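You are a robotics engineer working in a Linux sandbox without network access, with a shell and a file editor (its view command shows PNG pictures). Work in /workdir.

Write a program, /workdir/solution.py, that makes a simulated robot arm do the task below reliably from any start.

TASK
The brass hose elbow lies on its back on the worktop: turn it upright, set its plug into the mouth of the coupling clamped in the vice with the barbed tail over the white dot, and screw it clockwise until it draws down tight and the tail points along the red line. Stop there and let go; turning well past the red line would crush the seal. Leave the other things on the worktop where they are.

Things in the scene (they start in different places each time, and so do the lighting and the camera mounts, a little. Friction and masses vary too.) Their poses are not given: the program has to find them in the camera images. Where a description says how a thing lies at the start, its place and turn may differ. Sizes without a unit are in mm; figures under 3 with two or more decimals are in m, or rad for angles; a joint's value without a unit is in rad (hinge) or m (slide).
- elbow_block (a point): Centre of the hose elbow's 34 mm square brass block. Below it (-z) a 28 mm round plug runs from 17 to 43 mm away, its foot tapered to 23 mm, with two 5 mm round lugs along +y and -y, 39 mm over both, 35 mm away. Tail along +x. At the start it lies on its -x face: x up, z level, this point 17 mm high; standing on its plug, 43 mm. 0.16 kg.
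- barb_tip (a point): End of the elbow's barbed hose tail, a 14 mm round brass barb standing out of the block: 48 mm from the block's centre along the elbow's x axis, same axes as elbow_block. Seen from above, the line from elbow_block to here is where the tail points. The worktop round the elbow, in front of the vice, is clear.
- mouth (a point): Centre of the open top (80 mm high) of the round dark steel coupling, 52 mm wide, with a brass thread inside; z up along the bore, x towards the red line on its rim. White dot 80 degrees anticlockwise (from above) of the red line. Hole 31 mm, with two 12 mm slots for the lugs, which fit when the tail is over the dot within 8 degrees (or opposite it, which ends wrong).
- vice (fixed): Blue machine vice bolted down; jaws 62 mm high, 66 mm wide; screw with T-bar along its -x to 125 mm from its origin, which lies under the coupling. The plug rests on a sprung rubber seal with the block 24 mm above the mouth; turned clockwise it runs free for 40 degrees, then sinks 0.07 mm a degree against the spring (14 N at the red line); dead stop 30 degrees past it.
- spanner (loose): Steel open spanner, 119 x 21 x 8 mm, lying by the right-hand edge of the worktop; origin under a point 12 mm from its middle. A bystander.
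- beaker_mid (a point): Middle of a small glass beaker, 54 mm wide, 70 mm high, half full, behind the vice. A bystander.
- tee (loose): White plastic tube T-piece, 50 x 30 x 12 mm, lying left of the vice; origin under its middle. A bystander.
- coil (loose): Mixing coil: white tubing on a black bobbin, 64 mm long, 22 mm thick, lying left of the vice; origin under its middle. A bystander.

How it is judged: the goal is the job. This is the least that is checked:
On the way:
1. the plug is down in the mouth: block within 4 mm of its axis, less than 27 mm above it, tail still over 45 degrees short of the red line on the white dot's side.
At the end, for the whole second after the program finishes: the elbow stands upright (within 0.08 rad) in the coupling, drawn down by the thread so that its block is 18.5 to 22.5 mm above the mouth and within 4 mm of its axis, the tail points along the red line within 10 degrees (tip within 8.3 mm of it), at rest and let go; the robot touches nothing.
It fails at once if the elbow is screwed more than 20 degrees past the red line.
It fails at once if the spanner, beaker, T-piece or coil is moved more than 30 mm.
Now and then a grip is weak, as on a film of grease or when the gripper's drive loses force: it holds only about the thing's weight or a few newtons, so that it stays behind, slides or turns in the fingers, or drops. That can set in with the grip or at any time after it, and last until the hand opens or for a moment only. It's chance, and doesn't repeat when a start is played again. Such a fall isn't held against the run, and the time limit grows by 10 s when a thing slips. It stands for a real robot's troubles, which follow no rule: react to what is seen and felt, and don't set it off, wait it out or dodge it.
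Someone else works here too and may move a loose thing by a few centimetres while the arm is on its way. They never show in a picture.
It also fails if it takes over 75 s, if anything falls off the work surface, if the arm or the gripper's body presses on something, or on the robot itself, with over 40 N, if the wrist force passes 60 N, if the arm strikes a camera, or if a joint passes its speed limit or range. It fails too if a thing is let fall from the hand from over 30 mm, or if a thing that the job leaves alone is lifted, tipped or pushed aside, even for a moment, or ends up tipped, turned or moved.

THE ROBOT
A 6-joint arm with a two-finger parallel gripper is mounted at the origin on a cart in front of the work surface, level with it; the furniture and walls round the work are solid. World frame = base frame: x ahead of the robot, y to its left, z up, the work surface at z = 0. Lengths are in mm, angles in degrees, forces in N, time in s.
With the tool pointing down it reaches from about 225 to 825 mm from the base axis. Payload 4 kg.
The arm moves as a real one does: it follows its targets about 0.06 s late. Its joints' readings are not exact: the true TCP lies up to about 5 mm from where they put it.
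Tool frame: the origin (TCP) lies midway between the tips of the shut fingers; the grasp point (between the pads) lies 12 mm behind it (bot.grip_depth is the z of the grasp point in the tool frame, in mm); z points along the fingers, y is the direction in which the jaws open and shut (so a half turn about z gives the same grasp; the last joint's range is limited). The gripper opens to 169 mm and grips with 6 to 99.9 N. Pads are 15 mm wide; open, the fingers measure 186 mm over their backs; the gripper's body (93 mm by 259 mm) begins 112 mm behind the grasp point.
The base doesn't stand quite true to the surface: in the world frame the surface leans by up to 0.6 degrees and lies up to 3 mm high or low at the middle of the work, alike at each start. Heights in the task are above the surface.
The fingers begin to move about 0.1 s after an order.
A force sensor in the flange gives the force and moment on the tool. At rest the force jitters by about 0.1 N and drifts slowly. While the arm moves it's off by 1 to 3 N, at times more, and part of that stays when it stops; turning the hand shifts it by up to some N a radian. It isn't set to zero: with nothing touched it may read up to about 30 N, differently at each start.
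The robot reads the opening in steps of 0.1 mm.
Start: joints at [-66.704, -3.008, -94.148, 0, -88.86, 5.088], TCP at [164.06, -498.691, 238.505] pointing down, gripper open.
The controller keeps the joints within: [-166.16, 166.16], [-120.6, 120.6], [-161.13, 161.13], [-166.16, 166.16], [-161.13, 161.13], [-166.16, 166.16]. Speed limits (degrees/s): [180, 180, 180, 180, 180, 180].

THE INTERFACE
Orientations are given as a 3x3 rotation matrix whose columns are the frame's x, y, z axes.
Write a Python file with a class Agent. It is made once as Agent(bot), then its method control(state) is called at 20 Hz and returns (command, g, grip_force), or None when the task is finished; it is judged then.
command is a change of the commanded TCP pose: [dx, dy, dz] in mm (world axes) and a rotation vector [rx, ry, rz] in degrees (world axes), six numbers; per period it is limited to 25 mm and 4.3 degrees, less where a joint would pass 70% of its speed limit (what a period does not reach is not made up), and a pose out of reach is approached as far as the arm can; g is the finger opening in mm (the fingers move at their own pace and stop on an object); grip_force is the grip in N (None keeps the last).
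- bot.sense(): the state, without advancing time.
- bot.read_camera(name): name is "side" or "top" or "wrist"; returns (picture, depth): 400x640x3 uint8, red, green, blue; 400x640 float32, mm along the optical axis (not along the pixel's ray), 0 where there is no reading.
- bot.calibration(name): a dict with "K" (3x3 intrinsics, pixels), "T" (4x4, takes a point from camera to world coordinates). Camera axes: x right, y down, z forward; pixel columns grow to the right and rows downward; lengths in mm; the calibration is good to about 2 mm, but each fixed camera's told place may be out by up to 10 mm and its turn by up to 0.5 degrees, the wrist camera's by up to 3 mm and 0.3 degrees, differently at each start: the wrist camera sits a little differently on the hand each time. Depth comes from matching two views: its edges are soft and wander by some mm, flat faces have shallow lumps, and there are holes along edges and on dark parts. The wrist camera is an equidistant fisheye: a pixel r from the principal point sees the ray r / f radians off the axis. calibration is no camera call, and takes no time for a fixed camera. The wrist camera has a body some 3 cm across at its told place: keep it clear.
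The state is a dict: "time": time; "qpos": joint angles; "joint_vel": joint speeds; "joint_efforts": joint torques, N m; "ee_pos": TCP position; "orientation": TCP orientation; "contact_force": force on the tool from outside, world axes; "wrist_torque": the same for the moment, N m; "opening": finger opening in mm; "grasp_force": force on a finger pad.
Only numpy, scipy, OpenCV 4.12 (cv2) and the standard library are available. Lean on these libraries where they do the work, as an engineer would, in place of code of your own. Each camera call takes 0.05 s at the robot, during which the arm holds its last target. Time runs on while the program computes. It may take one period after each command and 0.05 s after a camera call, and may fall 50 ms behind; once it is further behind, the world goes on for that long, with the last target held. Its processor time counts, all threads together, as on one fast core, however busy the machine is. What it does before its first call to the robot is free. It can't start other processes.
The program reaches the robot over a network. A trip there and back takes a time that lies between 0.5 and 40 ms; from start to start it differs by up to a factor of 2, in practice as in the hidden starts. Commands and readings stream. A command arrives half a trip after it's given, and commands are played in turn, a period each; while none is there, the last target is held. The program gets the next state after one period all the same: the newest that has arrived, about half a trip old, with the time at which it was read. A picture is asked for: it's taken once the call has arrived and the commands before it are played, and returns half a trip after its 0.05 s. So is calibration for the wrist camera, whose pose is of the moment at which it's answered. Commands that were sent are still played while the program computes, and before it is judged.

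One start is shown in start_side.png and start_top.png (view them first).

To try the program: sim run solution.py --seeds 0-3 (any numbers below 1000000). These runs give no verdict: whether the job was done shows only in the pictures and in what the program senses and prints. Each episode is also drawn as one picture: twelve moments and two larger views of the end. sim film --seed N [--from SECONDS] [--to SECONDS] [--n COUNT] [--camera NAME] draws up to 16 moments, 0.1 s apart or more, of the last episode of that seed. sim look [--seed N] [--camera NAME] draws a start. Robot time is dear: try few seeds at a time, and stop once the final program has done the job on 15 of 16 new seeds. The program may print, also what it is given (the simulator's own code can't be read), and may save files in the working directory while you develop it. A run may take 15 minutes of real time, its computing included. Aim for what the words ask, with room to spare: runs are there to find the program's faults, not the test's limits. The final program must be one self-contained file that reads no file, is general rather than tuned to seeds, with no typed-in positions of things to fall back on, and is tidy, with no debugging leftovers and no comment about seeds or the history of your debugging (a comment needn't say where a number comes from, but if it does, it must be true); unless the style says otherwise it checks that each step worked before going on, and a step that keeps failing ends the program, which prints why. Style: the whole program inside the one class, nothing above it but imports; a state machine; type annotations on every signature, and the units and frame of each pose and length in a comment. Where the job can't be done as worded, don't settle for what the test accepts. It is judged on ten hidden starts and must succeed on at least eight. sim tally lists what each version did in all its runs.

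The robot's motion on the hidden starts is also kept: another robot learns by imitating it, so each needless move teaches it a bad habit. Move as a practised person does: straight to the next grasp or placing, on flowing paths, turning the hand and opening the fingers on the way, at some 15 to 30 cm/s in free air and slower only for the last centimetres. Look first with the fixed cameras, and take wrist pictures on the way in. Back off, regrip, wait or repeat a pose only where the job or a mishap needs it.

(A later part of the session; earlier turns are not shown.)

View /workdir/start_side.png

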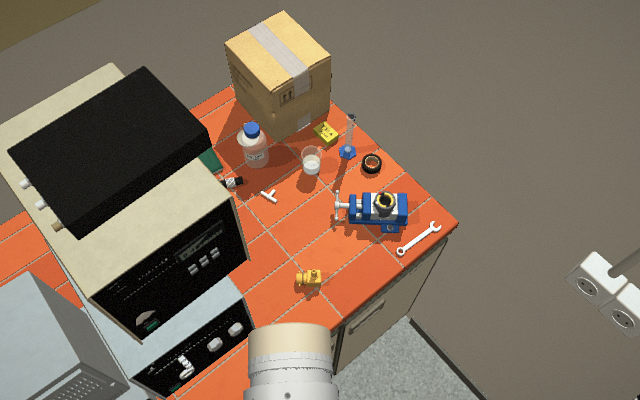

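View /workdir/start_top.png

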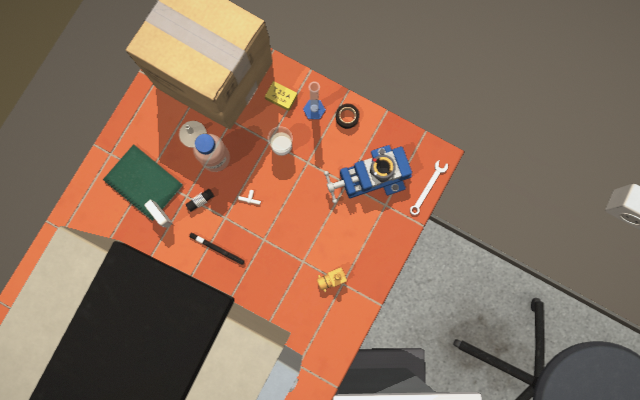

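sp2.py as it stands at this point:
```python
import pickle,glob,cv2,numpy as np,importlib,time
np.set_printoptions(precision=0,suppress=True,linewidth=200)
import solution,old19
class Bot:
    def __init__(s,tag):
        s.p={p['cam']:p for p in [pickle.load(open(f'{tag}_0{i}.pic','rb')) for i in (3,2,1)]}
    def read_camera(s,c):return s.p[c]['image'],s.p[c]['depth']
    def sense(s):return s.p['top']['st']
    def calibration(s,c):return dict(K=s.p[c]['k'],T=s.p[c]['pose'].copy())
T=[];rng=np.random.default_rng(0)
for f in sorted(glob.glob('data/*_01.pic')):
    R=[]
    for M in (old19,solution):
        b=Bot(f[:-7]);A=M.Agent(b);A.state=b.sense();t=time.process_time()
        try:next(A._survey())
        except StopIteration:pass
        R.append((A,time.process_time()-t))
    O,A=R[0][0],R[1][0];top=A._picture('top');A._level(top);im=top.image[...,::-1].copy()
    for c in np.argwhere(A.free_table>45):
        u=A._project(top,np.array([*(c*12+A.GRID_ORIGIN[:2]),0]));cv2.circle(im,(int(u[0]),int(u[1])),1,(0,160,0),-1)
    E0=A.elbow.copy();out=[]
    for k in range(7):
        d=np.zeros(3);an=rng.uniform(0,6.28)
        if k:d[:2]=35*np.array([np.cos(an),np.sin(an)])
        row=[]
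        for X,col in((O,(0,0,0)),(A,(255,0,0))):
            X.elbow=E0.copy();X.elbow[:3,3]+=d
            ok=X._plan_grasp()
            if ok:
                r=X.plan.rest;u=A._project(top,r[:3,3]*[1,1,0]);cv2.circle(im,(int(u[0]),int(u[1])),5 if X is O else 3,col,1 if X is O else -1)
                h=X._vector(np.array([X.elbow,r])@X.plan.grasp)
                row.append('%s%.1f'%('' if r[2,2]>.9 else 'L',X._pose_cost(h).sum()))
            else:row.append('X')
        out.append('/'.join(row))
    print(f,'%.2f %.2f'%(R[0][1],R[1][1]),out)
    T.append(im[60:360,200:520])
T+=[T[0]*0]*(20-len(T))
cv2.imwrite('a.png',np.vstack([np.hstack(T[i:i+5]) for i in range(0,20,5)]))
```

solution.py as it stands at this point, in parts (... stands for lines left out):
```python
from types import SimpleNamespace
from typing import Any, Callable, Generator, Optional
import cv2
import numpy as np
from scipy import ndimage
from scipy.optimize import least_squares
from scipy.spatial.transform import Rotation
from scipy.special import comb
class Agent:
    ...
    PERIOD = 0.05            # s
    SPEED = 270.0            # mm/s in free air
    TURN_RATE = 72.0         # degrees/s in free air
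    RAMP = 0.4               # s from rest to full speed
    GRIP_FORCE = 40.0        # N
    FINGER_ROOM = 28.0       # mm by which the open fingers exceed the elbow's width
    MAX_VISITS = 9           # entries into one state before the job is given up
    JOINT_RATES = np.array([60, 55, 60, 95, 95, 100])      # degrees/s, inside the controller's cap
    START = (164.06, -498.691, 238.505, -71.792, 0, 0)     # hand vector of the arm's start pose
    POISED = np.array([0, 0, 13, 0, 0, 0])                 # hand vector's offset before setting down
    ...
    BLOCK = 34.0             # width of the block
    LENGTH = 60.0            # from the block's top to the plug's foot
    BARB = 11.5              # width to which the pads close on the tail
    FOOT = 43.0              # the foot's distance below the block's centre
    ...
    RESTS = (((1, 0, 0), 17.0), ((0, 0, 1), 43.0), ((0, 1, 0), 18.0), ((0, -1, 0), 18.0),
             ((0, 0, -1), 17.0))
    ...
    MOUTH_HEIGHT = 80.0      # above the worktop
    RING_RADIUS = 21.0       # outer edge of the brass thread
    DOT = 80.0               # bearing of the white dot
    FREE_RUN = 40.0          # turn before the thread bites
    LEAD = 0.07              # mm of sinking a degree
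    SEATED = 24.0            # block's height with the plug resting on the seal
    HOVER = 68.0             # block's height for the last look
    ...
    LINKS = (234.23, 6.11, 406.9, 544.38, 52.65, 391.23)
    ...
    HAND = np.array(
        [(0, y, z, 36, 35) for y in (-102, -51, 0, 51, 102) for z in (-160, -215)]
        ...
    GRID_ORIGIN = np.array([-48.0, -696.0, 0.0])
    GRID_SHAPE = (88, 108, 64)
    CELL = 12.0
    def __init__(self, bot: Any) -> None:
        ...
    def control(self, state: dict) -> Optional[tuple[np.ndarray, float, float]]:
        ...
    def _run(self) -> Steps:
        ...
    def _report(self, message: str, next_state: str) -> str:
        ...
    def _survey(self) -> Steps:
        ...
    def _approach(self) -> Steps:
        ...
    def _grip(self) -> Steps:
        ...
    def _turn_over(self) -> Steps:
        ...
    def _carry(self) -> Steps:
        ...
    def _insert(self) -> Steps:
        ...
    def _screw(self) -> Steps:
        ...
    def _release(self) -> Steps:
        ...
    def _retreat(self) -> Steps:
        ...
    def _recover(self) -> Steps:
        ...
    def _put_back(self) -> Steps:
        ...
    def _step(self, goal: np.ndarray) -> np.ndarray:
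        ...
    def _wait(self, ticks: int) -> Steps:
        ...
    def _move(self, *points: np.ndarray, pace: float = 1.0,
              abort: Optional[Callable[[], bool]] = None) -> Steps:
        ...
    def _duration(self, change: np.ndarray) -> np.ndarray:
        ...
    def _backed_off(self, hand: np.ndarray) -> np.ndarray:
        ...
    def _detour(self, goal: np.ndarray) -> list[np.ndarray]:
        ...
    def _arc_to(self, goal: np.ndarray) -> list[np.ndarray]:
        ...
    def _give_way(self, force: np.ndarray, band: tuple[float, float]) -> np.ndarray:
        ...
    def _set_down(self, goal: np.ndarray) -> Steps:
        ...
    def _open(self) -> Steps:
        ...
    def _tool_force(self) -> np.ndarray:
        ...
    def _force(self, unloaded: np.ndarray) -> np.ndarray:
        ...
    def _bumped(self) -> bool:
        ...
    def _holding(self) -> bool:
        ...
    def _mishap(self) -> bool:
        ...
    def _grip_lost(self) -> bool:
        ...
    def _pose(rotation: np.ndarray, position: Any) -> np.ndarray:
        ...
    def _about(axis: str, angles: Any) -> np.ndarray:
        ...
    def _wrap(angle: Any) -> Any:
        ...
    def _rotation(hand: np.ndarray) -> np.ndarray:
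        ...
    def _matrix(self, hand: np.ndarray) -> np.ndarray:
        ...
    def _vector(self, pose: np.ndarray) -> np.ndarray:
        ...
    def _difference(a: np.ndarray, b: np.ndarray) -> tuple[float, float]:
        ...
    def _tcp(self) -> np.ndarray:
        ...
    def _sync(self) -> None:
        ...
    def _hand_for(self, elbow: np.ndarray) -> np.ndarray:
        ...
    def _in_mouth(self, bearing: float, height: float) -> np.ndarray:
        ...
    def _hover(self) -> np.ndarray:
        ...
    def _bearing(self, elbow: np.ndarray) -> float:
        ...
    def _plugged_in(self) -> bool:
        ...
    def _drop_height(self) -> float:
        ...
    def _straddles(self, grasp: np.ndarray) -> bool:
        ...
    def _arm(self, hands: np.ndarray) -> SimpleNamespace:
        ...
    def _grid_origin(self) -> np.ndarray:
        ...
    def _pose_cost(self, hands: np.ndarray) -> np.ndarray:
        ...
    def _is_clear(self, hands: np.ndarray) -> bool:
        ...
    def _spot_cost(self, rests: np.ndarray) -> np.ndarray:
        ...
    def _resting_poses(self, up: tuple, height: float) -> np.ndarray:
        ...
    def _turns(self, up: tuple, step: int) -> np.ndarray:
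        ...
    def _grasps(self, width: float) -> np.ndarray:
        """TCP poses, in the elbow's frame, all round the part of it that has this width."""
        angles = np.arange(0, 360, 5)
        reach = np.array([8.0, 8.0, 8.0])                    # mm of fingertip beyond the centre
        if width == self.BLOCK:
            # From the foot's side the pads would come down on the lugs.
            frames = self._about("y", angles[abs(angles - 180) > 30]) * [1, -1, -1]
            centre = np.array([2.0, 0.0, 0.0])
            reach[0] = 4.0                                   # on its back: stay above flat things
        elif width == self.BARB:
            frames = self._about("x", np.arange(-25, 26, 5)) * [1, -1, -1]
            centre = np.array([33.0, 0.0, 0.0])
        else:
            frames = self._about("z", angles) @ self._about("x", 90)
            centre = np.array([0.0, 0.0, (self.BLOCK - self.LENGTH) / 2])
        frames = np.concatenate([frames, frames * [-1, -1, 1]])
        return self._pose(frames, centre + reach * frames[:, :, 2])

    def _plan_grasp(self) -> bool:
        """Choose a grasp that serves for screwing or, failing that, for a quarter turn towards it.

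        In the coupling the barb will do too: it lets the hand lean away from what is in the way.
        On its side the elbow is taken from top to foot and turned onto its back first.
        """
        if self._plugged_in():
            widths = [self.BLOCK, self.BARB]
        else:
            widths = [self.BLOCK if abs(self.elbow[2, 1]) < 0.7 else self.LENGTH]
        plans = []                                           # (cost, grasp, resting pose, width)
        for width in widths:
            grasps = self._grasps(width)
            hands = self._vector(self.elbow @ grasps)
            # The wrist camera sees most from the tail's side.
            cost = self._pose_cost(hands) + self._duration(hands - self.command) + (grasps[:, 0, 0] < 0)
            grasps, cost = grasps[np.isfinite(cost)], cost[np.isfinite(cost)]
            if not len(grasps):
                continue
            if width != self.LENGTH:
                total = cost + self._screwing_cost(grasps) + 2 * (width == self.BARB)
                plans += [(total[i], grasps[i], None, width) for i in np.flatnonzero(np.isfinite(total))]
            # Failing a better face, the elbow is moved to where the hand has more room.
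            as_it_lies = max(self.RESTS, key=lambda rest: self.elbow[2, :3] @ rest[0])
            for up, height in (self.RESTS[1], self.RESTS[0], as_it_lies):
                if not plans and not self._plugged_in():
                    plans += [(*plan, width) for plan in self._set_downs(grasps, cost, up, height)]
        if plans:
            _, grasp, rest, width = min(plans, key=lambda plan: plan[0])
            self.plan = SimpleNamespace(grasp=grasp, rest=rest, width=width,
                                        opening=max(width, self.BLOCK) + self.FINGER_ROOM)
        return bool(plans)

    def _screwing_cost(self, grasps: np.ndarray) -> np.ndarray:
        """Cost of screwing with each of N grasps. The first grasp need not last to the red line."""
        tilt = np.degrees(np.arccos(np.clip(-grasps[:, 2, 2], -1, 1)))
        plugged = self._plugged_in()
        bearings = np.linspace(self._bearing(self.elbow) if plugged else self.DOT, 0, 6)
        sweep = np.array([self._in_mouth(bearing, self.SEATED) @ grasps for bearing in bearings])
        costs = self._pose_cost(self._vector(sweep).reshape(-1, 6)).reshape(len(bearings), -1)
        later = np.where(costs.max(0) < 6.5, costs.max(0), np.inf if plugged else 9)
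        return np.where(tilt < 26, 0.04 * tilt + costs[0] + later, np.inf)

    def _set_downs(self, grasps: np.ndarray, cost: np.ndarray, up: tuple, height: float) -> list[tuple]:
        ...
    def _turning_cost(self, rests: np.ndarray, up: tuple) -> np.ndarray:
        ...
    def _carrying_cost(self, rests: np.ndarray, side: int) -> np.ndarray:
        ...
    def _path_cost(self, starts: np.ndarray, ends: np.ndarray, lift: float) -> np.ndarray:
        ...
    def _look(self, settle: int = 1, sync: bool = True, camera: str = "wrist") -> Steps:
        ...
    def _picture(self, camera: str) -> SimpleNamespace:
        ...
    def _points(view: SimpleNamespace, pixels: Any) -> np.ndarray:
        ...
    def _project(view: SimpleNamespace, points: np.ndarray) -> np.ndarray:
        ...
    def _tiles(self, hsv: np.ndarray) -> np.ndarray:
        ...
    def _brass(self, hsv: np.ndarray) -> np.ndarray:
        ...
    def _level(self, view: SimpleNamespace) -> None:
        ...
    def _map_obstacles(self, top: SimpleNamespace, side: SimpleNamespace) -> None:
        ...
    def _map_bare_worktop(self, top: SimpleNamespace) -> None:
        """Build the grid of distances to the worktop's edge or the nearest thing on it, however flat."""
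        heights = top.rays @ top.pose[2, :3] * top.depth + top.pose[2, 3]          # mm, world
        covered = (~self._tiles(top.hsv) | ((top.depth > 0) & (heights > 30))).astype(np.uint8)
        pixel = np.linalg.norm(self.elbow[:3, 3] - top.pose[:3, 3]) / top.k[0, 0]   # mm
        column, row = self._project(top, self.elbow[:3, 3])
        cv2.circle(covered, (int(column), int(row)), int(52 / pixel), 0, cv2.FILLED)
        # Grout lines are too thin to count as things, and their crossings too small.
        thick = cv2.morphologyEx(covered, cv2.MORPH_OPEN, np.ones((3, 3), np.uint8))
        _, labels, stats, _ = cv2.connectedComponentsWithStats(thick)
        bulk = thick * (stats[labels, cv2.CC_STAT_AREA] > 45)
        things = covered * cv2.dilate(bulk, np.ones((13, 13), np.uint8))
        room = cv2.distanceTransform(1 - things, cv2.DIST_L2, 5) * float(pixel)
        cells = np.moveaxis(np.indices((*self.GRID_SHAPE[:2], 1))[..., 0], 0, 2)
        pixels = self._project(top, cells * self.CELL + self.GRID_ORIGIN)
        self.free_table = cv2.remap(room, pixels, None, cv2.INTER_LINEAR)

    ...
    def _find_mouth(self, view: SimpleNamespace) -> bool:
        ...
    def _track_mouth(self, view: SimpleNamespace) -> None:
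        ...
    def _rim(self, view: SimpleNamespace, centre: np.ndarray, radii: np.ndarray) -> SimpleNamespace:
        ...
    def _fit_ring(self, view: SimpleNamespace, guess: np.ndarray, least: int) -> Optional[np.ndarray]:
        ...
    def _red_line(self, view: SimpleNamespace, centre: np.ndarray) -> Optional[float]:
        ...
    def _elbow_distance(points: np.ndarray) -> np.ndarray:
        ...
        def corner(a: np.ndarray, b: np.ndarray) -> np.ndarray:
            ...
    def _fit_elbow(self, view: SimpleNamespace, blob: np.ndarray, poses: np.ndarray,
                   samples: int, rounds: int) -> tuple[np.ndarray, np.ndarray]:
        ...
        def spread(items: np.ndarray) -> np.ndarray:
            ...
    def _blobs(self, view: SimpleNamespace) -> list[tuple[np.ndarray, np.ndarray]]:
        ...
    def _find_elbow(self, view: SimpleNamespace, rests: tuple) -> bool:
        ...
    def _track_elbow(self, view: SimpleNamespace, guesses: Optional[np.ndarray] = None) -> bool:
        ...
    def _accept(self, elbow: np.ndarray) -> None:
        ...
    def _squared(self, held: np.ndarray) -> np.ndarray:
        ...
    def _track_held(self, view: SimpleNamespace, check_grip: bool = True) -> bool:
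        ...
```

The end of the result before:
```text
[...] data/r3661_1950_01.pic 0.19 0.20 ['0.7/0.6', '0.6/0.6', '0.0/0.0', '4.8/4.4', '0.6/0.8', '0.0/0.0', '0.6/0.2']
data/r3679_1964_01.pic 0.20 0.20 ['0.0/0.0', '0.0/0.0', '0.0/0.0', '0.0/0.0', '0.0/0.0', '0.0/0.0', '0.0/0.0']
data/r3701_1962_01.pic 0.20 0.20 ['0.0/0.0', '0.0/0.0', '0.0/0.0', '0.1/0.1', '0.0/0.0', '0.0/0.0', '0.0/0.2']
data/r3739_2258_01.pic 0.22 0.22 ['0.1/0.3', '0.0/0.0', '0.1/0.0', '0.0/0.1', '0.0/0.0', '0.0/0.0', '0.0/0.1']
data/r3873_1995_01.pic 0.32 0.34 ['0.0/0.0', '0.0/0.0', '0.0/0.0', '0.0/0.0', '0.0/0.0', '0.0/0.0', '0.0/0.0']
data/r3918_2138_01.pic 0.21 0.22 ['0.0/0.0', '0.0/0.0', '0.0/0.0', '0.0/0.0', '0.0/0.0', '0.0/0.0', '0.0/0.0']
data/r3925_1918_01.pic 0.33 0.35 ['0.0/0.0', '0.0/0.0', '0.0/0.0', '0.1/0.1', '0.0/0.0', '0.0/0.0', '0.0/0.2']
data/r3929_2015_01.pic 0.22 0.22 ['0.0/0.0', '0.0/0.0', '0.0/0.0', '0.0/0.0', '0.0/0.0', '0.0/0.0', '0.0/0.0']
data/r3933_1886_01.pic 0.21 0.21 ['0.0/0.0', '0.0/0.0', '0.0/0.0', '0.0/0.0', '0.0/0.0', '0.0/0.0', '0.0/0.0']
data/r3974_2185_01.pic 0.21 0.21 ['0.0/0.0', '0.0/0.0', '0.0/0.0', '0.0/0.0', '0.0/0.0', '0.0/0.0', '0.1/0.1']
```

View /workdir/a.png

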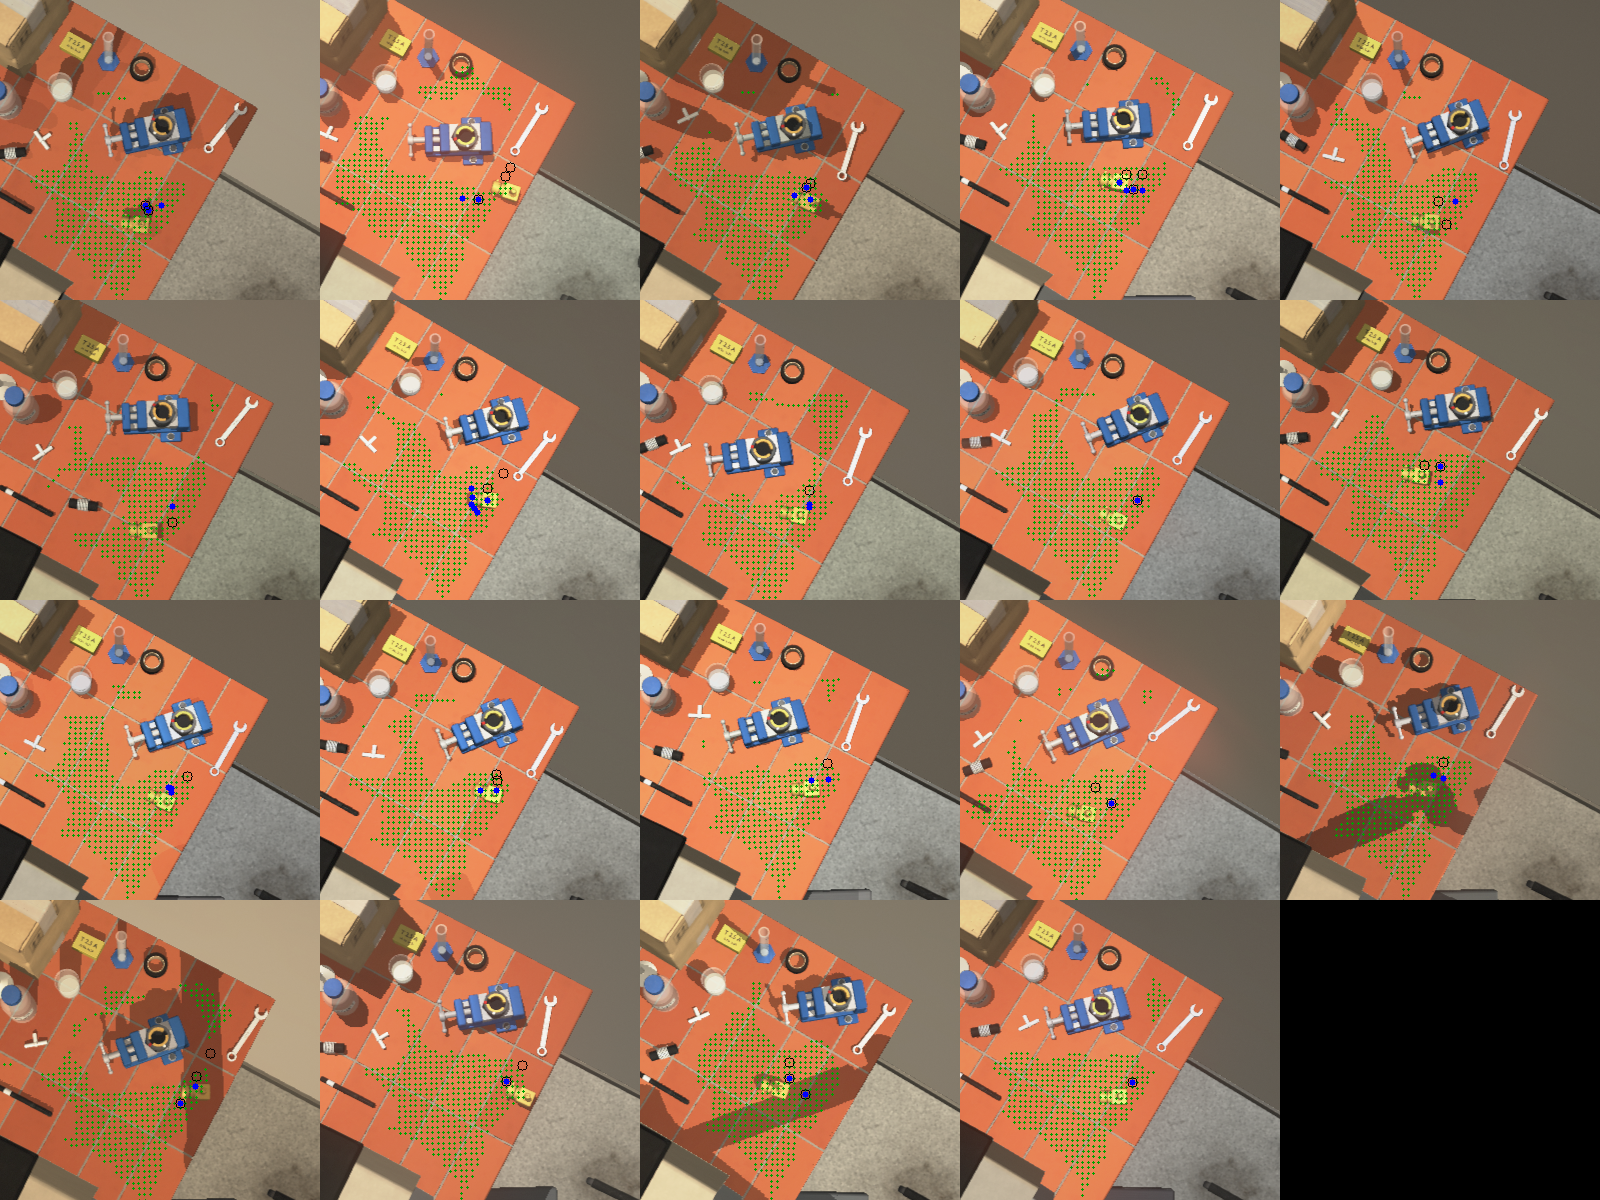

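```bash
cd /workdir && python3 - <<'E'
s=open('solution.py').read()
old=s[s.index("        heights = top.rays @ top.pose[2, :3] * top.depth + top.pose[2, 3]          # mm"):s.index("        # Grout lines are too thin")]
new='''        heights = (top.rays @ top.pose[2, :3] * top.depth + top.pose[2, 3]) * (top.depth > 0)   # mm, world
        covered = (~self._tiles(top.hsv) | (heights > 12)).astype(np.uint8)
        # The elbow's own place counts as bare, unless it reaches over the edge.
        pixel = np.linalg.norm(self.elbow[:3, 3] - top.pose[:3, 3]) / top.k[0, 0]   # mm
        column, row = self._project(top, self.elbow[:3, 3])
        cv2.circle(covered, (int(column), int(row)), int(56 / pixel), 0, cv2.FILLED)
        covered[heights < -30] = 1
'''
open('solution.py','w').write(s.replace(old,new))
E
python3 sp2.py | cut -c1-130; sim run solution.py --seeds 2004; python3 dev.py; sim run dbg.py --seeds 4 | grep -v "^  fit" | cut -c1-200| tail -20
```

View /workdir/a.png

```text
data/r3508_1806_01.pic 0.23 0.23 ['0.0/0.0', '0.0/0.0', '0.0/0.0', '0.0/0.0', '0.0/0.0', '0.0/0.0', '0.0/0.0']
data/r3543_2073_01.pic 0.33 0.36 ['0.0/0.2', '0.0/0.0', '0.0/0.0', '0.1/0.0', '0.0/0.0', '0.0/0.0', '0.0/0.0']
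data/r3583_1996_01.pic 0.22 0.22 ['0.0/0.0', '0.0/0.0', '0.0/0.0', '0.0/0.0', '0.0/0.0', '0.0/0.0', '0.0/0.0']
data/r3595_1876_01.pic 0.22 0.21 ['0.0/0.0', '0.1/0.2', '0.2/0.0', '0.2/0.0', '0.2/0.0', '0.0/0.0', '0.0/0.0']
data/r3606_1855_01.pic 0.21 0.21 ['0.0/0.0', '0.0/0.0', '0.0/0.0', '0.0/0.0', '0.0/0.0', '0.0/0.0', '0.0/0.0']
data/r3617_2084_01.pic 0.21 0.22 ['0.0/0.0', '0.0/0.0', '0.0/0.0', '0.0/0.0', '0.0/0.0', '0.0/0.0', '0.0/0.0']
data/r3635_2185_01.pic 0.22 0.23 ['0.0/0.0', '0.1/0.1', '0.1/0.0', '0.0/0.1', '0.0/0.0', '0.0/0.0', '0.2/0.0']
data/r3644_2095_01.pic 0.22 0.21 ['0.1/0.0', '0.1/0.0', '0.1/0.0', '0.1/0.0', '0.1/0.0', '0.1/0.0', '0.1/0.0']
data/r3654_2016_01.pic 0.21 0.21 ['0.0/0.0', '0.0/0.0', '0.0/0.0', '0.0/0.0', '0.0/0.0', '0.0/0.0', '0.0/0.0']
data/r3661_1950_01.pic 0.22 0.21 ['0.7/0.6', '0.6/0.6', '0.0/0.0', '4.8/4.4', '0.6/0.8', '0.0/0.0', '0.6/0.2']
data/r3679_1964_01.pic 0.21 0.21 ['0.0/0.0', '0.0/0.0', '0.0/0.0', '0.0/0.0', '0.0/0.0', '0.0/0.0', '0.0/0.0']
data/r3701_1962_01.pic 0.21 0.22 ['0.0/0.0', '0.0/0.0', '0.0/0.0', '0.1/0.0', '0.0/0.0', '0.0/0.0', '0.0/0.0']
data/r3739_2258_01.pic 0.22 0.22 ['0.1/0.3', '0.0/0.0', '0.1/0.0', '0.0/0.1', '0.0/0.0', '0.0/0.0', '0.0/0.1']
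data/r3873_1995_01.pic 0.33 0.36 ['0.0/0.0', '0.0/0.0', '0.0/0.0', '0.0/0.0', '0.0/0.0', '0.0/0.0', '0.0/0.0']
data/r3918_2138_01.pic 0.23 0.23 ['0.0/0.0', '0.0/0.0', '0.0/0.0', '0.0/0.0', '0.0/0.0', '0.0/0.0', '0.0/0.0']
data/r3925_1918_01.pic 0.33 0.36 ['0.0/0.0', '0.0/0.0', '0.0/0.0', '0.1/0.1', '0.0/0.0', '0.0/0.0', '0.0/0.2']
data/r3929_2015_01.pic 0.22 0.22 ['0.0/0.0', '0.0/0.0', '0.0/0.0', '0.0/0.0', '0.0/0.0', '0.0/0.0', '0.0/0.0']
data/r3933_1886_01.pic 0.23 0.22 ['0.0/0.0', '0.0/0.0', '0.0/0.0', '0.0/0.0', '0.0/0.0', '0.0/0.0', '0.0/0.0']
data/r3974_2185_01.pic 0.22 0.22 ['0.0/0.0', '0.0/0.0', '0.0/0.0', '0.0/0.0', '0.0/0.0', '0.0/0.0', '0.1/0.1']
seed 2004: ran (18.32 s, 0.46 s of it while the program computed)
  peaks (forces smoothed over 0.04 s; joint_speed as a share of its limit): {'wrist_N': 11.41, 'joint_speed': 0.55}; upsets: ['elbow was moved 35 mm at 2.3 s']
  printed:
    17.0 s: the elbow is screwed in with its tail on the red line
seed 2004 drawn, picture: /workdir/pics/film_59_2004.png
1 run
  peaks (forces smoothed over 0.04 s; joint_speed as a share of its limit): {'wrist_N': 6.45, 'joint_speed': 0.56}
  printed:
    [0.00 survey] tag r3860_2075
     | ring [639.5  67.6  80. ]  | ring [635.3  69.9  80. ] 
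      fit 1.00 [513.3  93.5  17. ] up [57.3 -0.  -0. ] hand [-452.1 -514.8  222.2] brg 169.3 dm [-122.    23.6  -63. ] [0.12 approach] 
      plan 0.08s 34.0 [514.4 100.   16.7  81.1 -55.   -0. ] [0.] [491.9  59.7  36.4  60.   35.   -0. ] [0.] 
      fit 0.96 [521.6  96.1  20.4] up [57.3  0.4 -0.3] hand [-26.9   9.7  65. ] brg -84.0 dm [-113.7   26.2  -59.6]  | ring [644.1  72.9  83.1] [4.54 grip] 
      fit 0.96 [521.3  95.5  19.3] up [57.3  1.3 -0.1] hand [-5.1 -0.  -6.1] brg -57.2 dm [-122.8   22.6  -63.8]  | ring [644.2  72.2  82.1] [5.01 turn_over] 
      fit 0.95 [491.3  60.3  53.9] up [ 0.4  0.6 57.3] hand [-4.1  0.6 -4.6] brg 15.6 dm [-152.9  -11.9  -28.2] [7.92 approach] 
      plan 0.00s 34.0 [493.1  61.7  34.7  60.    0.   -0. ] [0.] [643.1  73.9  98.1 122.7  -0.   -0. ] [0.  6.7 inf] [8.82 grip] 
      fit 0.97 [493.7  63.1  41.4] up [-1.4  1.  57.3] hand [ 2.3  0.4 -7.3] brg 17.4 dm [-150.4   -9.1  -40.7]  | ring [641.9  68.7  76.6] [9.28 carry] 
      fit 0.93 [640.9  70.3 145. ] up [-1.4  1.3 57.3] hand [ 2.2  0.7 -6.9] brg 79.8 dm [-1.   1.5 68.4]  | ring [639.8  69.8  78.3] [11.00 insert] 
      fit 0.95 [639.7  69.8 101.5] up [-1.7  1.7 57.3] hand [ 2.4  0.5 -7.3] brg 79.6 dm [-0.1  0.  23.2] [13.02 screw] [13.72 release] 
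      fit 0.97 [640.8  69.4 101.6] up [-1.4  1.7 57.3] hand [ 2.   1.7 -9.3] brg 55.4 dm [ 1.  -0.4 23.3] 14.0 s: the elbow is not yet screwed home
    [13.98 approach] 
      plan 0.00s 11.5 [638.9 102.5  94.1  98.   -0.  -20. ] [0.] [624.3  99.1  94.8 122.7  -0.  -20. ] [0. 0. 0.] [14.78 grip] 
      fit 0.91 [642.1  67.3 101.6] up [-1.7 -3.  57.2] hand [-36.2   1.4  -8. ] brg 54.7 dm [ 2.3 -2.5 23.3] [15.35 screw] [16.80 release] 
      fit 0.91 [641.5  66.  100.3] up [-2.  -2.  57.2] hand [-34.4   2.1  -9.4] brg 1.7 dm [ 1.7 -3.8 22.1] [17.17 retreat] 18.0 s: the elbow is screwed in with its tail on the red line
seed 4 drawn, picture: /workdir/pics/film_60_4.png
1 run
```

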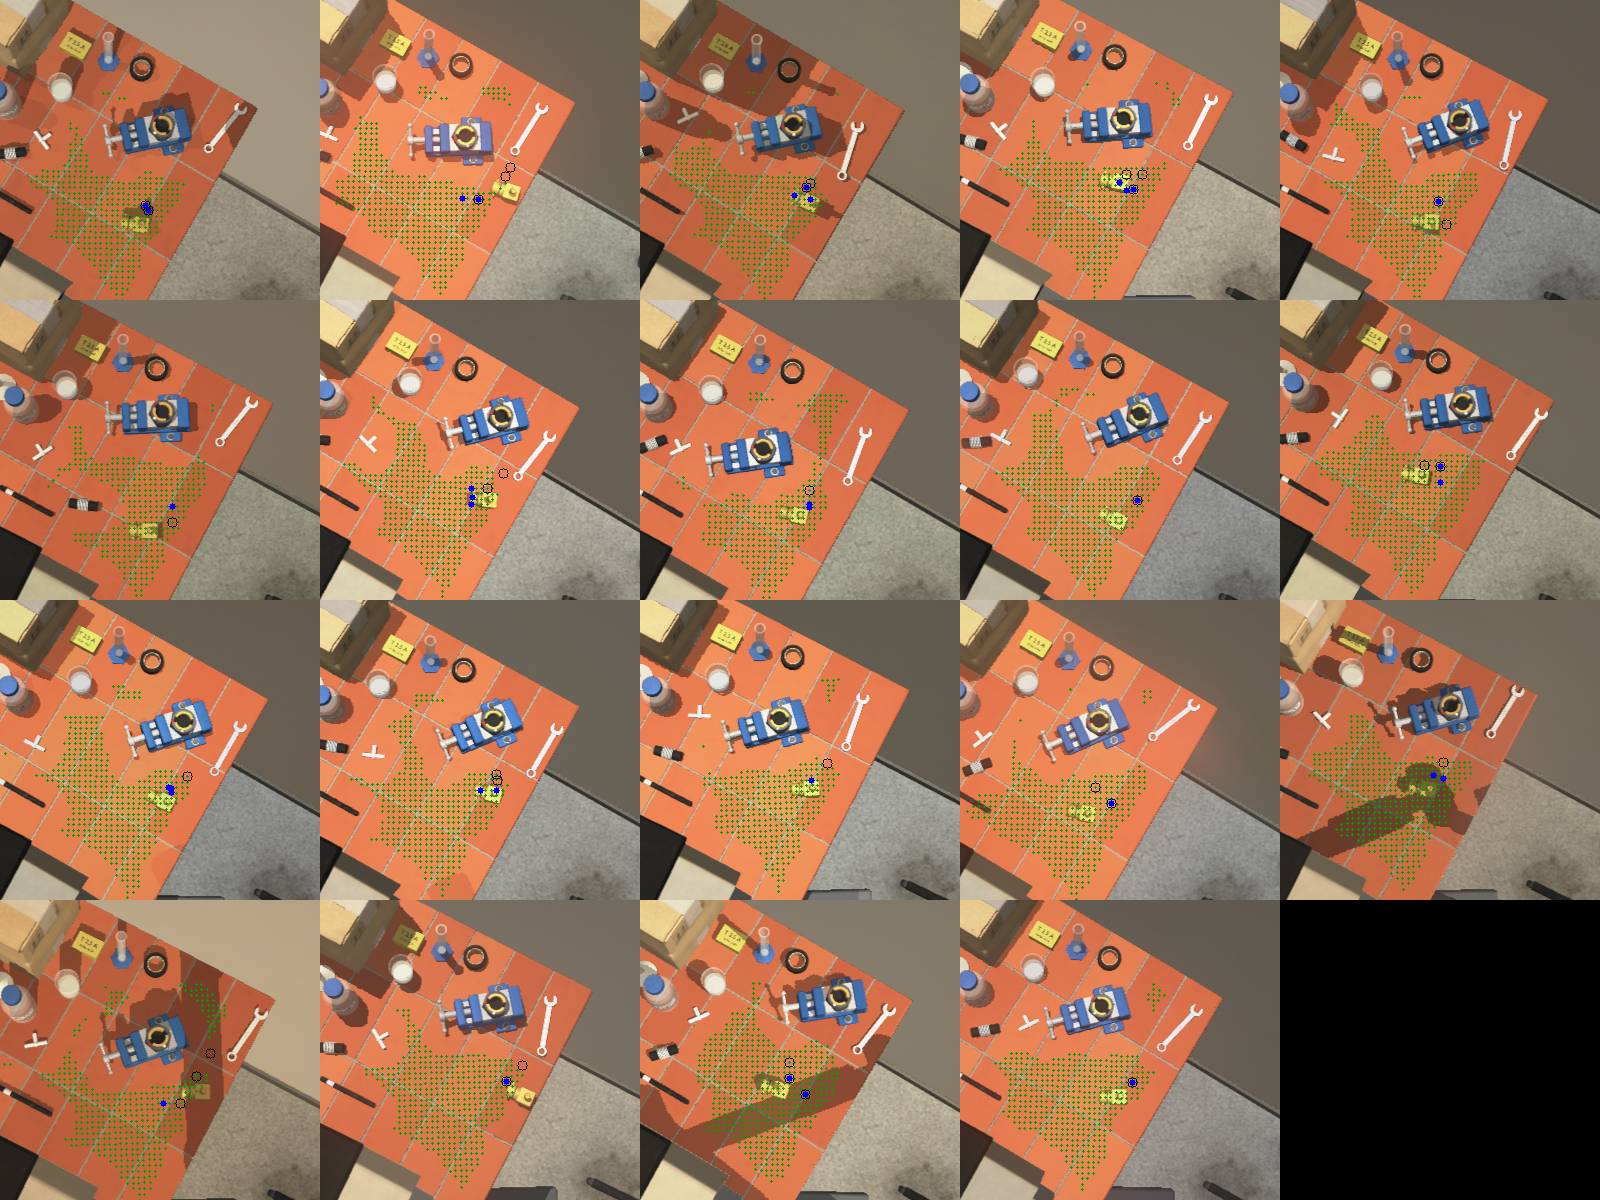

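```bash
cd /workdir && sim run solution.py --seeds 3000-3007 | grep -v drawn; sim tally | tail -2
```

```text
seed 3000: ran (19.52 s, 0.35 s of it while the program computed)
  peaks (forces smoothed over 0.04 s; joint_speed as a share of its limit): {'wrist_N': 14.05, 'joint_speed': 0.57}; upsets: ['elbow was moved 17 mm at 2.8 s']
  printed:
    18.2 s: the elbow is screwed in with its tail on the red line
seed 3001: ran (17.95 s, 0.36 s of it while the program computed)
  peaks (forces smoothed over 0.04 s; joint_speed as a share of its limit): {'wrist_N': 10.9, 'joint_speed': 0.57}
  printed:
    16.6 s: the elbow is screwed in with its tail on the red line
seed 3002: ran (17.81 s, 0.37 s of it while the program computed)
  peaks (forces smoothed over 0.04 s; joint_speed as a share of its limit): {'wrist_N': 10.84, 'joint_speed': 0.38}
  printed:
    16.5 s: the elbow is screwed in with its tail on the red line
seed 3003: ran (19.24 s, 0.38 s of it while the program computed)
  peaks (forces smoothed over 0.04 s; joint_speed as a share of its limit): {'wrist_N': 12.13, 'joint_speed': 0.57}
  printed:
    17.9 s: the elbow is screwed in with its tail on the red line
seed 3004: ran (17.98 s, 0.38 s of it while the program computed)
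  peaks (forces smoothed over 0.04 s; joint_speed as a share of its limit): {'wrist_N': 7.53, 'joint_speed': 0.58}
  printed:
    16.7 s: the elbow is screwed in with its tail on the red line
seed 3005: ran (5.27 s, 0.38 s of it while the program computed)
  peaks (forces smoothed over 0.04 s; joint_speed as a share of its limit): {'wrist_N': 2.57, 'joint_speed': 0.14}; upsets: ['elbow was moved 35 mm at 3.2 s']
  printed:
    3.9 s: giving up: no grasp is clear of the obstacles
seed 3006: ran (19.01 s, 0.53 s of it while the program computed)
  peaks (forces smoothed over 0.04 s; joint_speed as a share of its limit): {'wrist_N': 10.74, 'joint_speed': 0.57}; upsets: ['elbow was moved 27 mm at 2.9 s']
  printed:
    17.7 s: the elbow is screwed in with its tail on the red line
seed 3007: ran (18.17 s, 0.44 s of it while the program computed)
  peaks (forces smoothed over 0.04 s; joint_speed as a share of its limit): {'wrist_N': 12.91, 'joint_speed': 0.55}; upsets: ['elbow was moved 22 mm at 2.8 s']
  printed:
    16.8 s: the elbow is screwed in with its tail on the red line
8 run
version 20, solution.py as it stands: 9 runs, on seeds 2004,3000-3007; peak wrist force 14 N, highest fall 0 mm, largest shift of a thing to be left alone 0 mm
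version 21, dbg.py: 1 runs, on seeds 4; peak wrist force 6 N, highest fall 0 mm, largest shift of a thing to be left alone 0 mm
```

```bash
cd /workdir && cp $(ls -t pics/film_*_3005.png | head -1) b.png; sim run dbg.py --seeds 3005 | cut -c1-220
```

View /workdir/b.png

```text
seed 3005: ran (5.24 s, 0.35 s of it while the program computed)
  peaks (forces smoothed over 0.04 s; joint_speed as a share of its limit): {'wrist_N': 2.57, 'joint_speed': 0.14}; upsets: ['elbow was moved 35 mm at 3.2 s']
  printed:
    [0.00 survey] tag r3860_1846
     | ring [650.5 165.3  80. ]  | ring [654.  157.3  80. ] 
      fit 0.99 [546.4 163.4  17. ] up [57.3  0.  -0. ] hand [-508.1 -568.1  222.5] brg -144.8 dm [-107.5    6.1  -63. ] [0.14 approach] 
      plan 0.09s 34.0 [545.2 169.   16.2 -77.6  45.    0. ] [0.3] [528.7  96.4  37.3  30.  -45.   -0. ] [0.] 
      fit 0.30 [558.2 171.6  23.3] up [54.4 14.2 11.2] hand [ 20.6 -14.5  69.7] brg -19.4 dm [-95.8  14.2 -56.7] 
      fit 0.97 [574.9 177.5  22.1] up [57.3  0.9 -0.9] hand [ 19.9 -32.   72.1] brg -114.2 dm [-79.1  20.2 -57.9]  | ring [648.1 169.4  83.9] 3.9 s: giving up: no grasp is clear of the obstacles
seed 3005 drawn, picture: /workdir/pics/film_69_3005.png
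1 run
```

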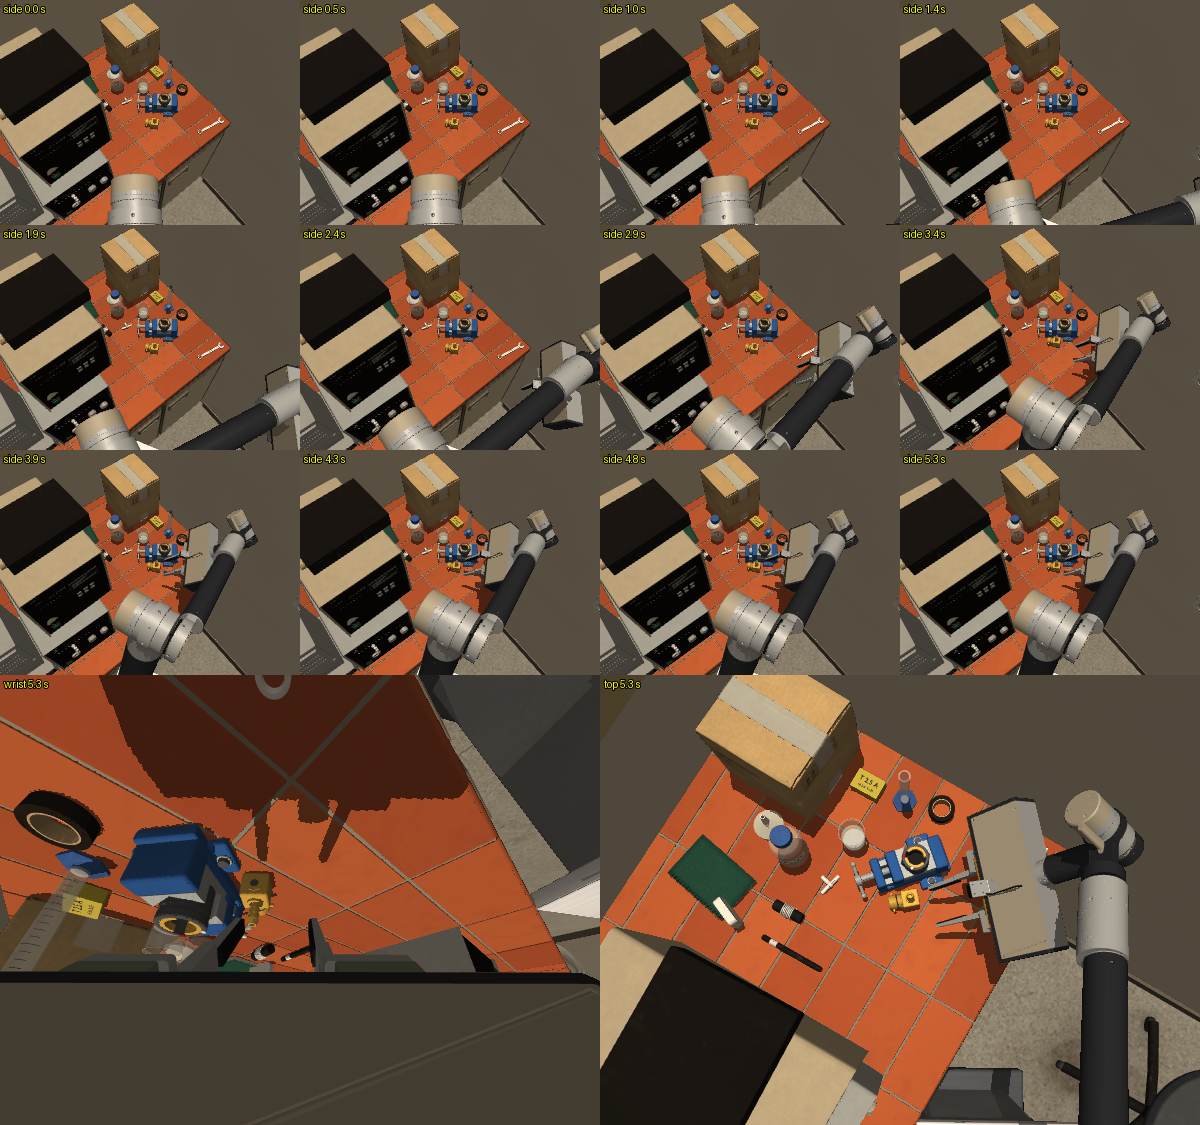

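```bash
cd /workdir && python3 - <<'E'
s=open('solution.py').read()
a=s.index("    def _plan_grasp(self)");b=s.index("    def _screwing_cost(")
s=s[:a]+'''    def _plan_grasp(self) -> bool:
        """Choose the next grasp: on the block or, with the elbow on its side, from top to foot.

        The barb serves where room is short. In the coupling it lets the hand lean away from what
        is in the way; on the worktop it is a handle by which to move the elbow into the open.
        """
        plans = self._plans(self.BLOCK if abs(self.elbow[2, 1]) < 0.7 else self.LENGTH)
        if self._plugged_in():
            plans += self._plans(self.BARB)
        elif not plans or (self.elbow[2, 0] > 0.7 and self._pose_cost(
                self._vector(self.elbow @ plans[0].grasp)[None])[0] > 2):
            plans = self._plans(self.BARB) or plans
        if plans:
            self.plan = min(plans, key=lambda plan: plan.cost)
        return bool(plans)

    def _plans(self, width: float) -> list[SimpleNamespace]:
        """The best plan, if any, with a grasp of this width: to screw, or else to set the elbow down."""
        grasps = self._grasps(width)
        hands = self._vector(self.elbow @ grasps)
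        # The wrist camera sees most from the tail's side.
        cost = self._pose_cost(hands) + self._duration(hands - self.command) + (grasps[:, 0, 0] < -0.1)
        grasps, cost = grasps[np.isfinite(cost)], cost[np.isfinite(cost)]
        if not len(grasps):
            return []
        options = []                                         # (cost, grasp, resting pose)
        if width == self.BLOCK or self._plugged_in():
            total = cost + self._screwing_cost(grasps) + 2 * (width == self.BARB)
            options = [(total[i], grasps[i], None) for i in np.flatnonzero(np.isfinite(total))]
        # Failing a better face, the elbow is moved to where the hand has more room.
        as_it_lies = max(self.RESTS, key=lambda rest: self.elbow[2, :3] @ rest[0])
        for up, height in (self.RESTS[1], self.RESTS[0], as_it_lies):
            if not options and not self._plugged_in():
                options = self._set_downs(grasps, cost, up, height)
        return [SimpleNamespace(cost=cost, grasp=grasp, rest=rest, width=width,
                                opening=max(width, self.BLOCK) + self.FINGER_ROOM)
                for cost, grasp, rest in sorted(options, key=lambda option: option[0])[:1]]

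'''+s[b:]
s=s.replace('''            frames = self._about("x", np.arange(-25, 26, 5)) * [1, -1, -1]
''','''            across = self._about("x", np.arange(-25, 26, 5))
            end_on = self._about("x", np.arange(0, 180, 15)) @ self._about("y", 90)
            frames = np.concatenate([across, end_on]) * [1, -1, -1]
''')
open('solution.py','w').write(s)
E
cat > sp3.py <<'E'
exec(open('sp2.py').read().split("T=[];")[0])
import sys
for f in sorted(glob.glob('data/*_01.pic')):
    b=Bot(f[:-7]);A=solution.Agent(b);A.state=b.sense()
    try:next(A._survey())
    except StopIteration:pass
    E0=A.elbow.copy();out=[];tm=0
    A._plan_grasp();A.command=A._backed_off(A._vector(A.elbow@A.plan.grasp))
    for an in np.radians(np.arange(0,360,36)):
        A.elbow=E0.copy();A.elbow[:2,3]+=38*np.array([np.cos(an),np.sin(an)])
        t=time.process_time();ok=A._plan_grasp();tm=max(tm,time.process_time()-t)
        if ok:
            h=A._vector(np.array([A.elbow,A.plan.rest])@A.plan.grasp)
            out.append('%s%.1f'%('B' if A.plan.width<20 else '' if A.plan.rest[2,2]>.9 else 'L',A._pose_cost(h).max()))
        else:out.append('X')
    print(f[5:15],'%.0f'%np.linalg.norm((E0-A.mouth)[:2,3]),'%.2f'%tm,*out)
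E
python3 sp3.py; python3 dev.py;  sim run dbg.py --seeds 3005 | cut -c1-220
```

```text
r3508_1806 210 0.09 0.0 0.0 0.0 0.0 0.0 0.0 0.0 0.0 0.0 0.0
r3543_2073 155 0.10 0.0 0.0 0.0 0.0 0.0 0.0 0.0 0.0 0.0 0.0
r3583_1996 169 0.10 0.0 0.0 0.0 0.0 0.0 0.0 0.0 0.0 0.0 0.0
r3595_1876 129 0.10 0.0 0.2 0.7 0.0 0.0 0.0 0.0 0.0 0.0 0.0
r3606_1855 224 0.09 0.0 0.0 0.0 0.0 0.0 0.0 0.0 0.0 0.0 0.0
r3617_2084 253 0.09 0.0 0.0 0.0 0.0 0.0 0.0 0.0 0.0 0.0 0.0
r3635_2185 180 0.09 0.1 0.1 0.0 0.0 0.0 0.0 0.0 0.0 0.1 0.1
r3644_2095 158 0.09 0.0 0.0 0.0 0.0 0.0 0.0 0.0 0.0 0.0 0.0
r3654_2016 230 0.09 0.0 0.0 0.0 0.0 0.0 0.0 0.0 0.0 0.0 0.0
r3661_1950 174 0.22 0.2 0.2 B0.0 0.7 0.0 0.0 0.0 0.0 0.2 0.1
r3679_1964 174 0.09 0.0 0.0 0.0 0.0 0.0 0.0 0.0 0.0 0.0 0.0
r3701_1962 155 0.08 0.0 0.0 0.0 0.0 0.0 0.0 0.0 0.0 0.0 0.0
r3739_2258 162 0.09 0.0 0.0 0.2 0.2 0.2 0.2 0.2 0.0 0.0 0.0
r3860_1846 108 0.11 B0.0 B0.0 1.6 1.5 1.3 0.8 0.2 0.3 0.0 0.2
r3860_2075 124 0.09 0.0 0.6 0.8 0.6 0.0 0.0 0.0 0.0 0.1 0.2
r3873_1995 193 0.08 0.0 0.0 0.0 0.0 0.0 0.0 0.0 0.0 0.0 0.0
r3918_2138 183 0.09 0.0 0.5 0.0 0.0 0.0 0.0 0.0 0.0 0.0 0.0
r3925_1918 147 0.09 0.0 0.4 0.0 0.0 0.0 0.0 0.0 0.0 0.0 0.0
r3929_2015 209 0.08 0.0 0.0 0.0 0.0 0.0 0.0 0.0 0.0 0.0 0.0
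r3933_1886 237 0.09 0.0 0.0 0.0 0.0 0.0 0.0 0.0 0.0 0.0 0.0
r3974_2185 199 0.09 0.1 0.0 0.0 0.0 0.0 0.0 0.0 0.0 0.1 0.0
seed 3005: ran (26.46 s, 0.7 s of it while the program computed)
  peaks (forces smoothed over 0.04 s; joint_speed as a share of its limit): {'wrist_N': 5.32, 'joint_speed': 0.36}; upsets: ['elbow was moved 35 mm at 3.2 s']
  printed:
    [0.00 survey] tag r3860_1846
     | ring [650.5 165.3  80. ]  | ring [654.  157.3  80. ] 
      fit 0.99 [546.4 163.4  17. ] up [57.3  0.  -0. ] hand [-508.1 -568.1  222.5] brg -144.8 dm [-107.5    6.1  -63. ] [0.14 approach] 
      plan 0.08s 34.0 [545.2 169.   16.2 -77.6  45.    0. ] [0.3] [528.7  96.4  37.3  30.  -45.   -0. ] [0.] 
      fit 0.32 [557.7 171.   23.6] up [55.8 12.4  4.2] hand [ 20.6 -13.9  69.2] brg -34.9 dm [-96.2  13.7 -56.4] 
      fit 0.97 [574.8 177.6  21.9] up [57.3  0.8 -0.7] hand [ 19.9 -32.   72.3] brg -114.0 dm [-79.1  20.3 -58.1]  | ring [647.9 168.9  84.2] 
      plan 0.11s 11.5 [574.8 177.6  46.9 -32.    0.    0. ] [0.] [521.9 179.6  46.2 -45.    0.   -0. ] [0.] 3.9 s: the elbow has been moved
    [3.90 approach] 
      plan 0.11s 11.5 [574.8 177.6  46.9 -32.    0.    0. ] [0.] [521.9 179.6  46.2 -45.    0.   -0. ] [0.] 
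      fit 0.97 [573.1 175.2  19.6] up [57.3  0.2  0.9] hand [ -0.3   2.6 115.3] brg 5.0 dm [-74.8   6.2 -64.7]  | ring [646.1 166.2  81.5] [6.97 grip] 
      fit 0.96 [573.4 175.9  19.5] up [57.3  0.2  0.5] hand [ 0.1 -0.6 24.8] brg -3.6 dm [-72.7   9.7 -62. ]  | ring [646.4 167.2  81.4] [7.54 turn_over] 
      fit 0.75 [519.6 177.6  33.9] up [57.3  0.   0.4] hand [ 0.1  2.  24.7] brg -1.9 dm [-126.8   10.4  -47.5] 
      fit 0.75 [519.6 177.6  33.9] up [57.3  0.   0.4] hand [ 0.1  2.  24.7] brg -1.9 dm [-126.8   10.4  -47.5] [9.52 approach] 
      plan 0.08s 34.0 [522.2 186.5  19.4 -89.9  60.    0.1] [0.] [520.4  69.9  37.5  -0.  -30.   -0. ] [0.] 
      fit 0.98 [524.8 181.7  23.5] up [57.3  0.1 -0.2] hand [28.7 -3.2 61.5] brg -145.4 dm [-121.6   14.5  -57.9] [12.45 grip] 
      fit 0.95 [524.6 180.6  21.7] up [57.3  0.6 -0.1] hand [ 6.  -0.1 -6.7] brg -92.4 dm [-121.8   13.4  -59.7] [12.93 turn_over] 
      fit 0.95 [519.4  68.7  56.2] up [-0.1 -1.3 57.3] hand [ 4.9  1.7 -5. ] brg 96.3 dm [-127.   -98.5  -25.1] [17.02 approach] 
      plan 0.00s 34.0 [519.3  70.1  35.8   0.   -0.1   0. ] [0.] [644.5 167.8  97.4 -16.6  -0.   -0. ] [0. 0. 0.] [17.97 grip] 
      fit 0.97 [522.5  73.3  46.2] up [ 0.4  0.7 57.3] hand [  4.1  -3.  -11.8] brg 96.4 dm [-123.9  -93.9  -35.2]  | ring [647.  166.7  81.1] [18.45 carry] 
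      fit 0.95 [645.8 160.8 150.1] up [ 1.1 -0.3 57.3] hand [  5.7   2.  -11. ] brg 79.6 dm [-1.2 -5.9 69. ]  | ring [645.5 166.5  82.5] [19.93 insert] 
      fit 0.96 [645.8 166.5 105.6] up [ 0.8  0.5 57.3] hand [  5.8   2.  -10.9] brg 79.8 dm [ 0.4  0.  23.1] [21.90 screw] [24.00 release] 
      fit 0.97 [645.2 168.2 104. ] up [-1.  -0.1 57.3] hand [  5.2  -2.5 -13.7] brg 1.7 dm [-0.3  1.8 21.5] [24.28 retreat] 25.1 s: the elbow is screwed in with its tail on the red line
seed 3005 drawn, picture: /workdir/pics/film_70_3005.png
1 run
```

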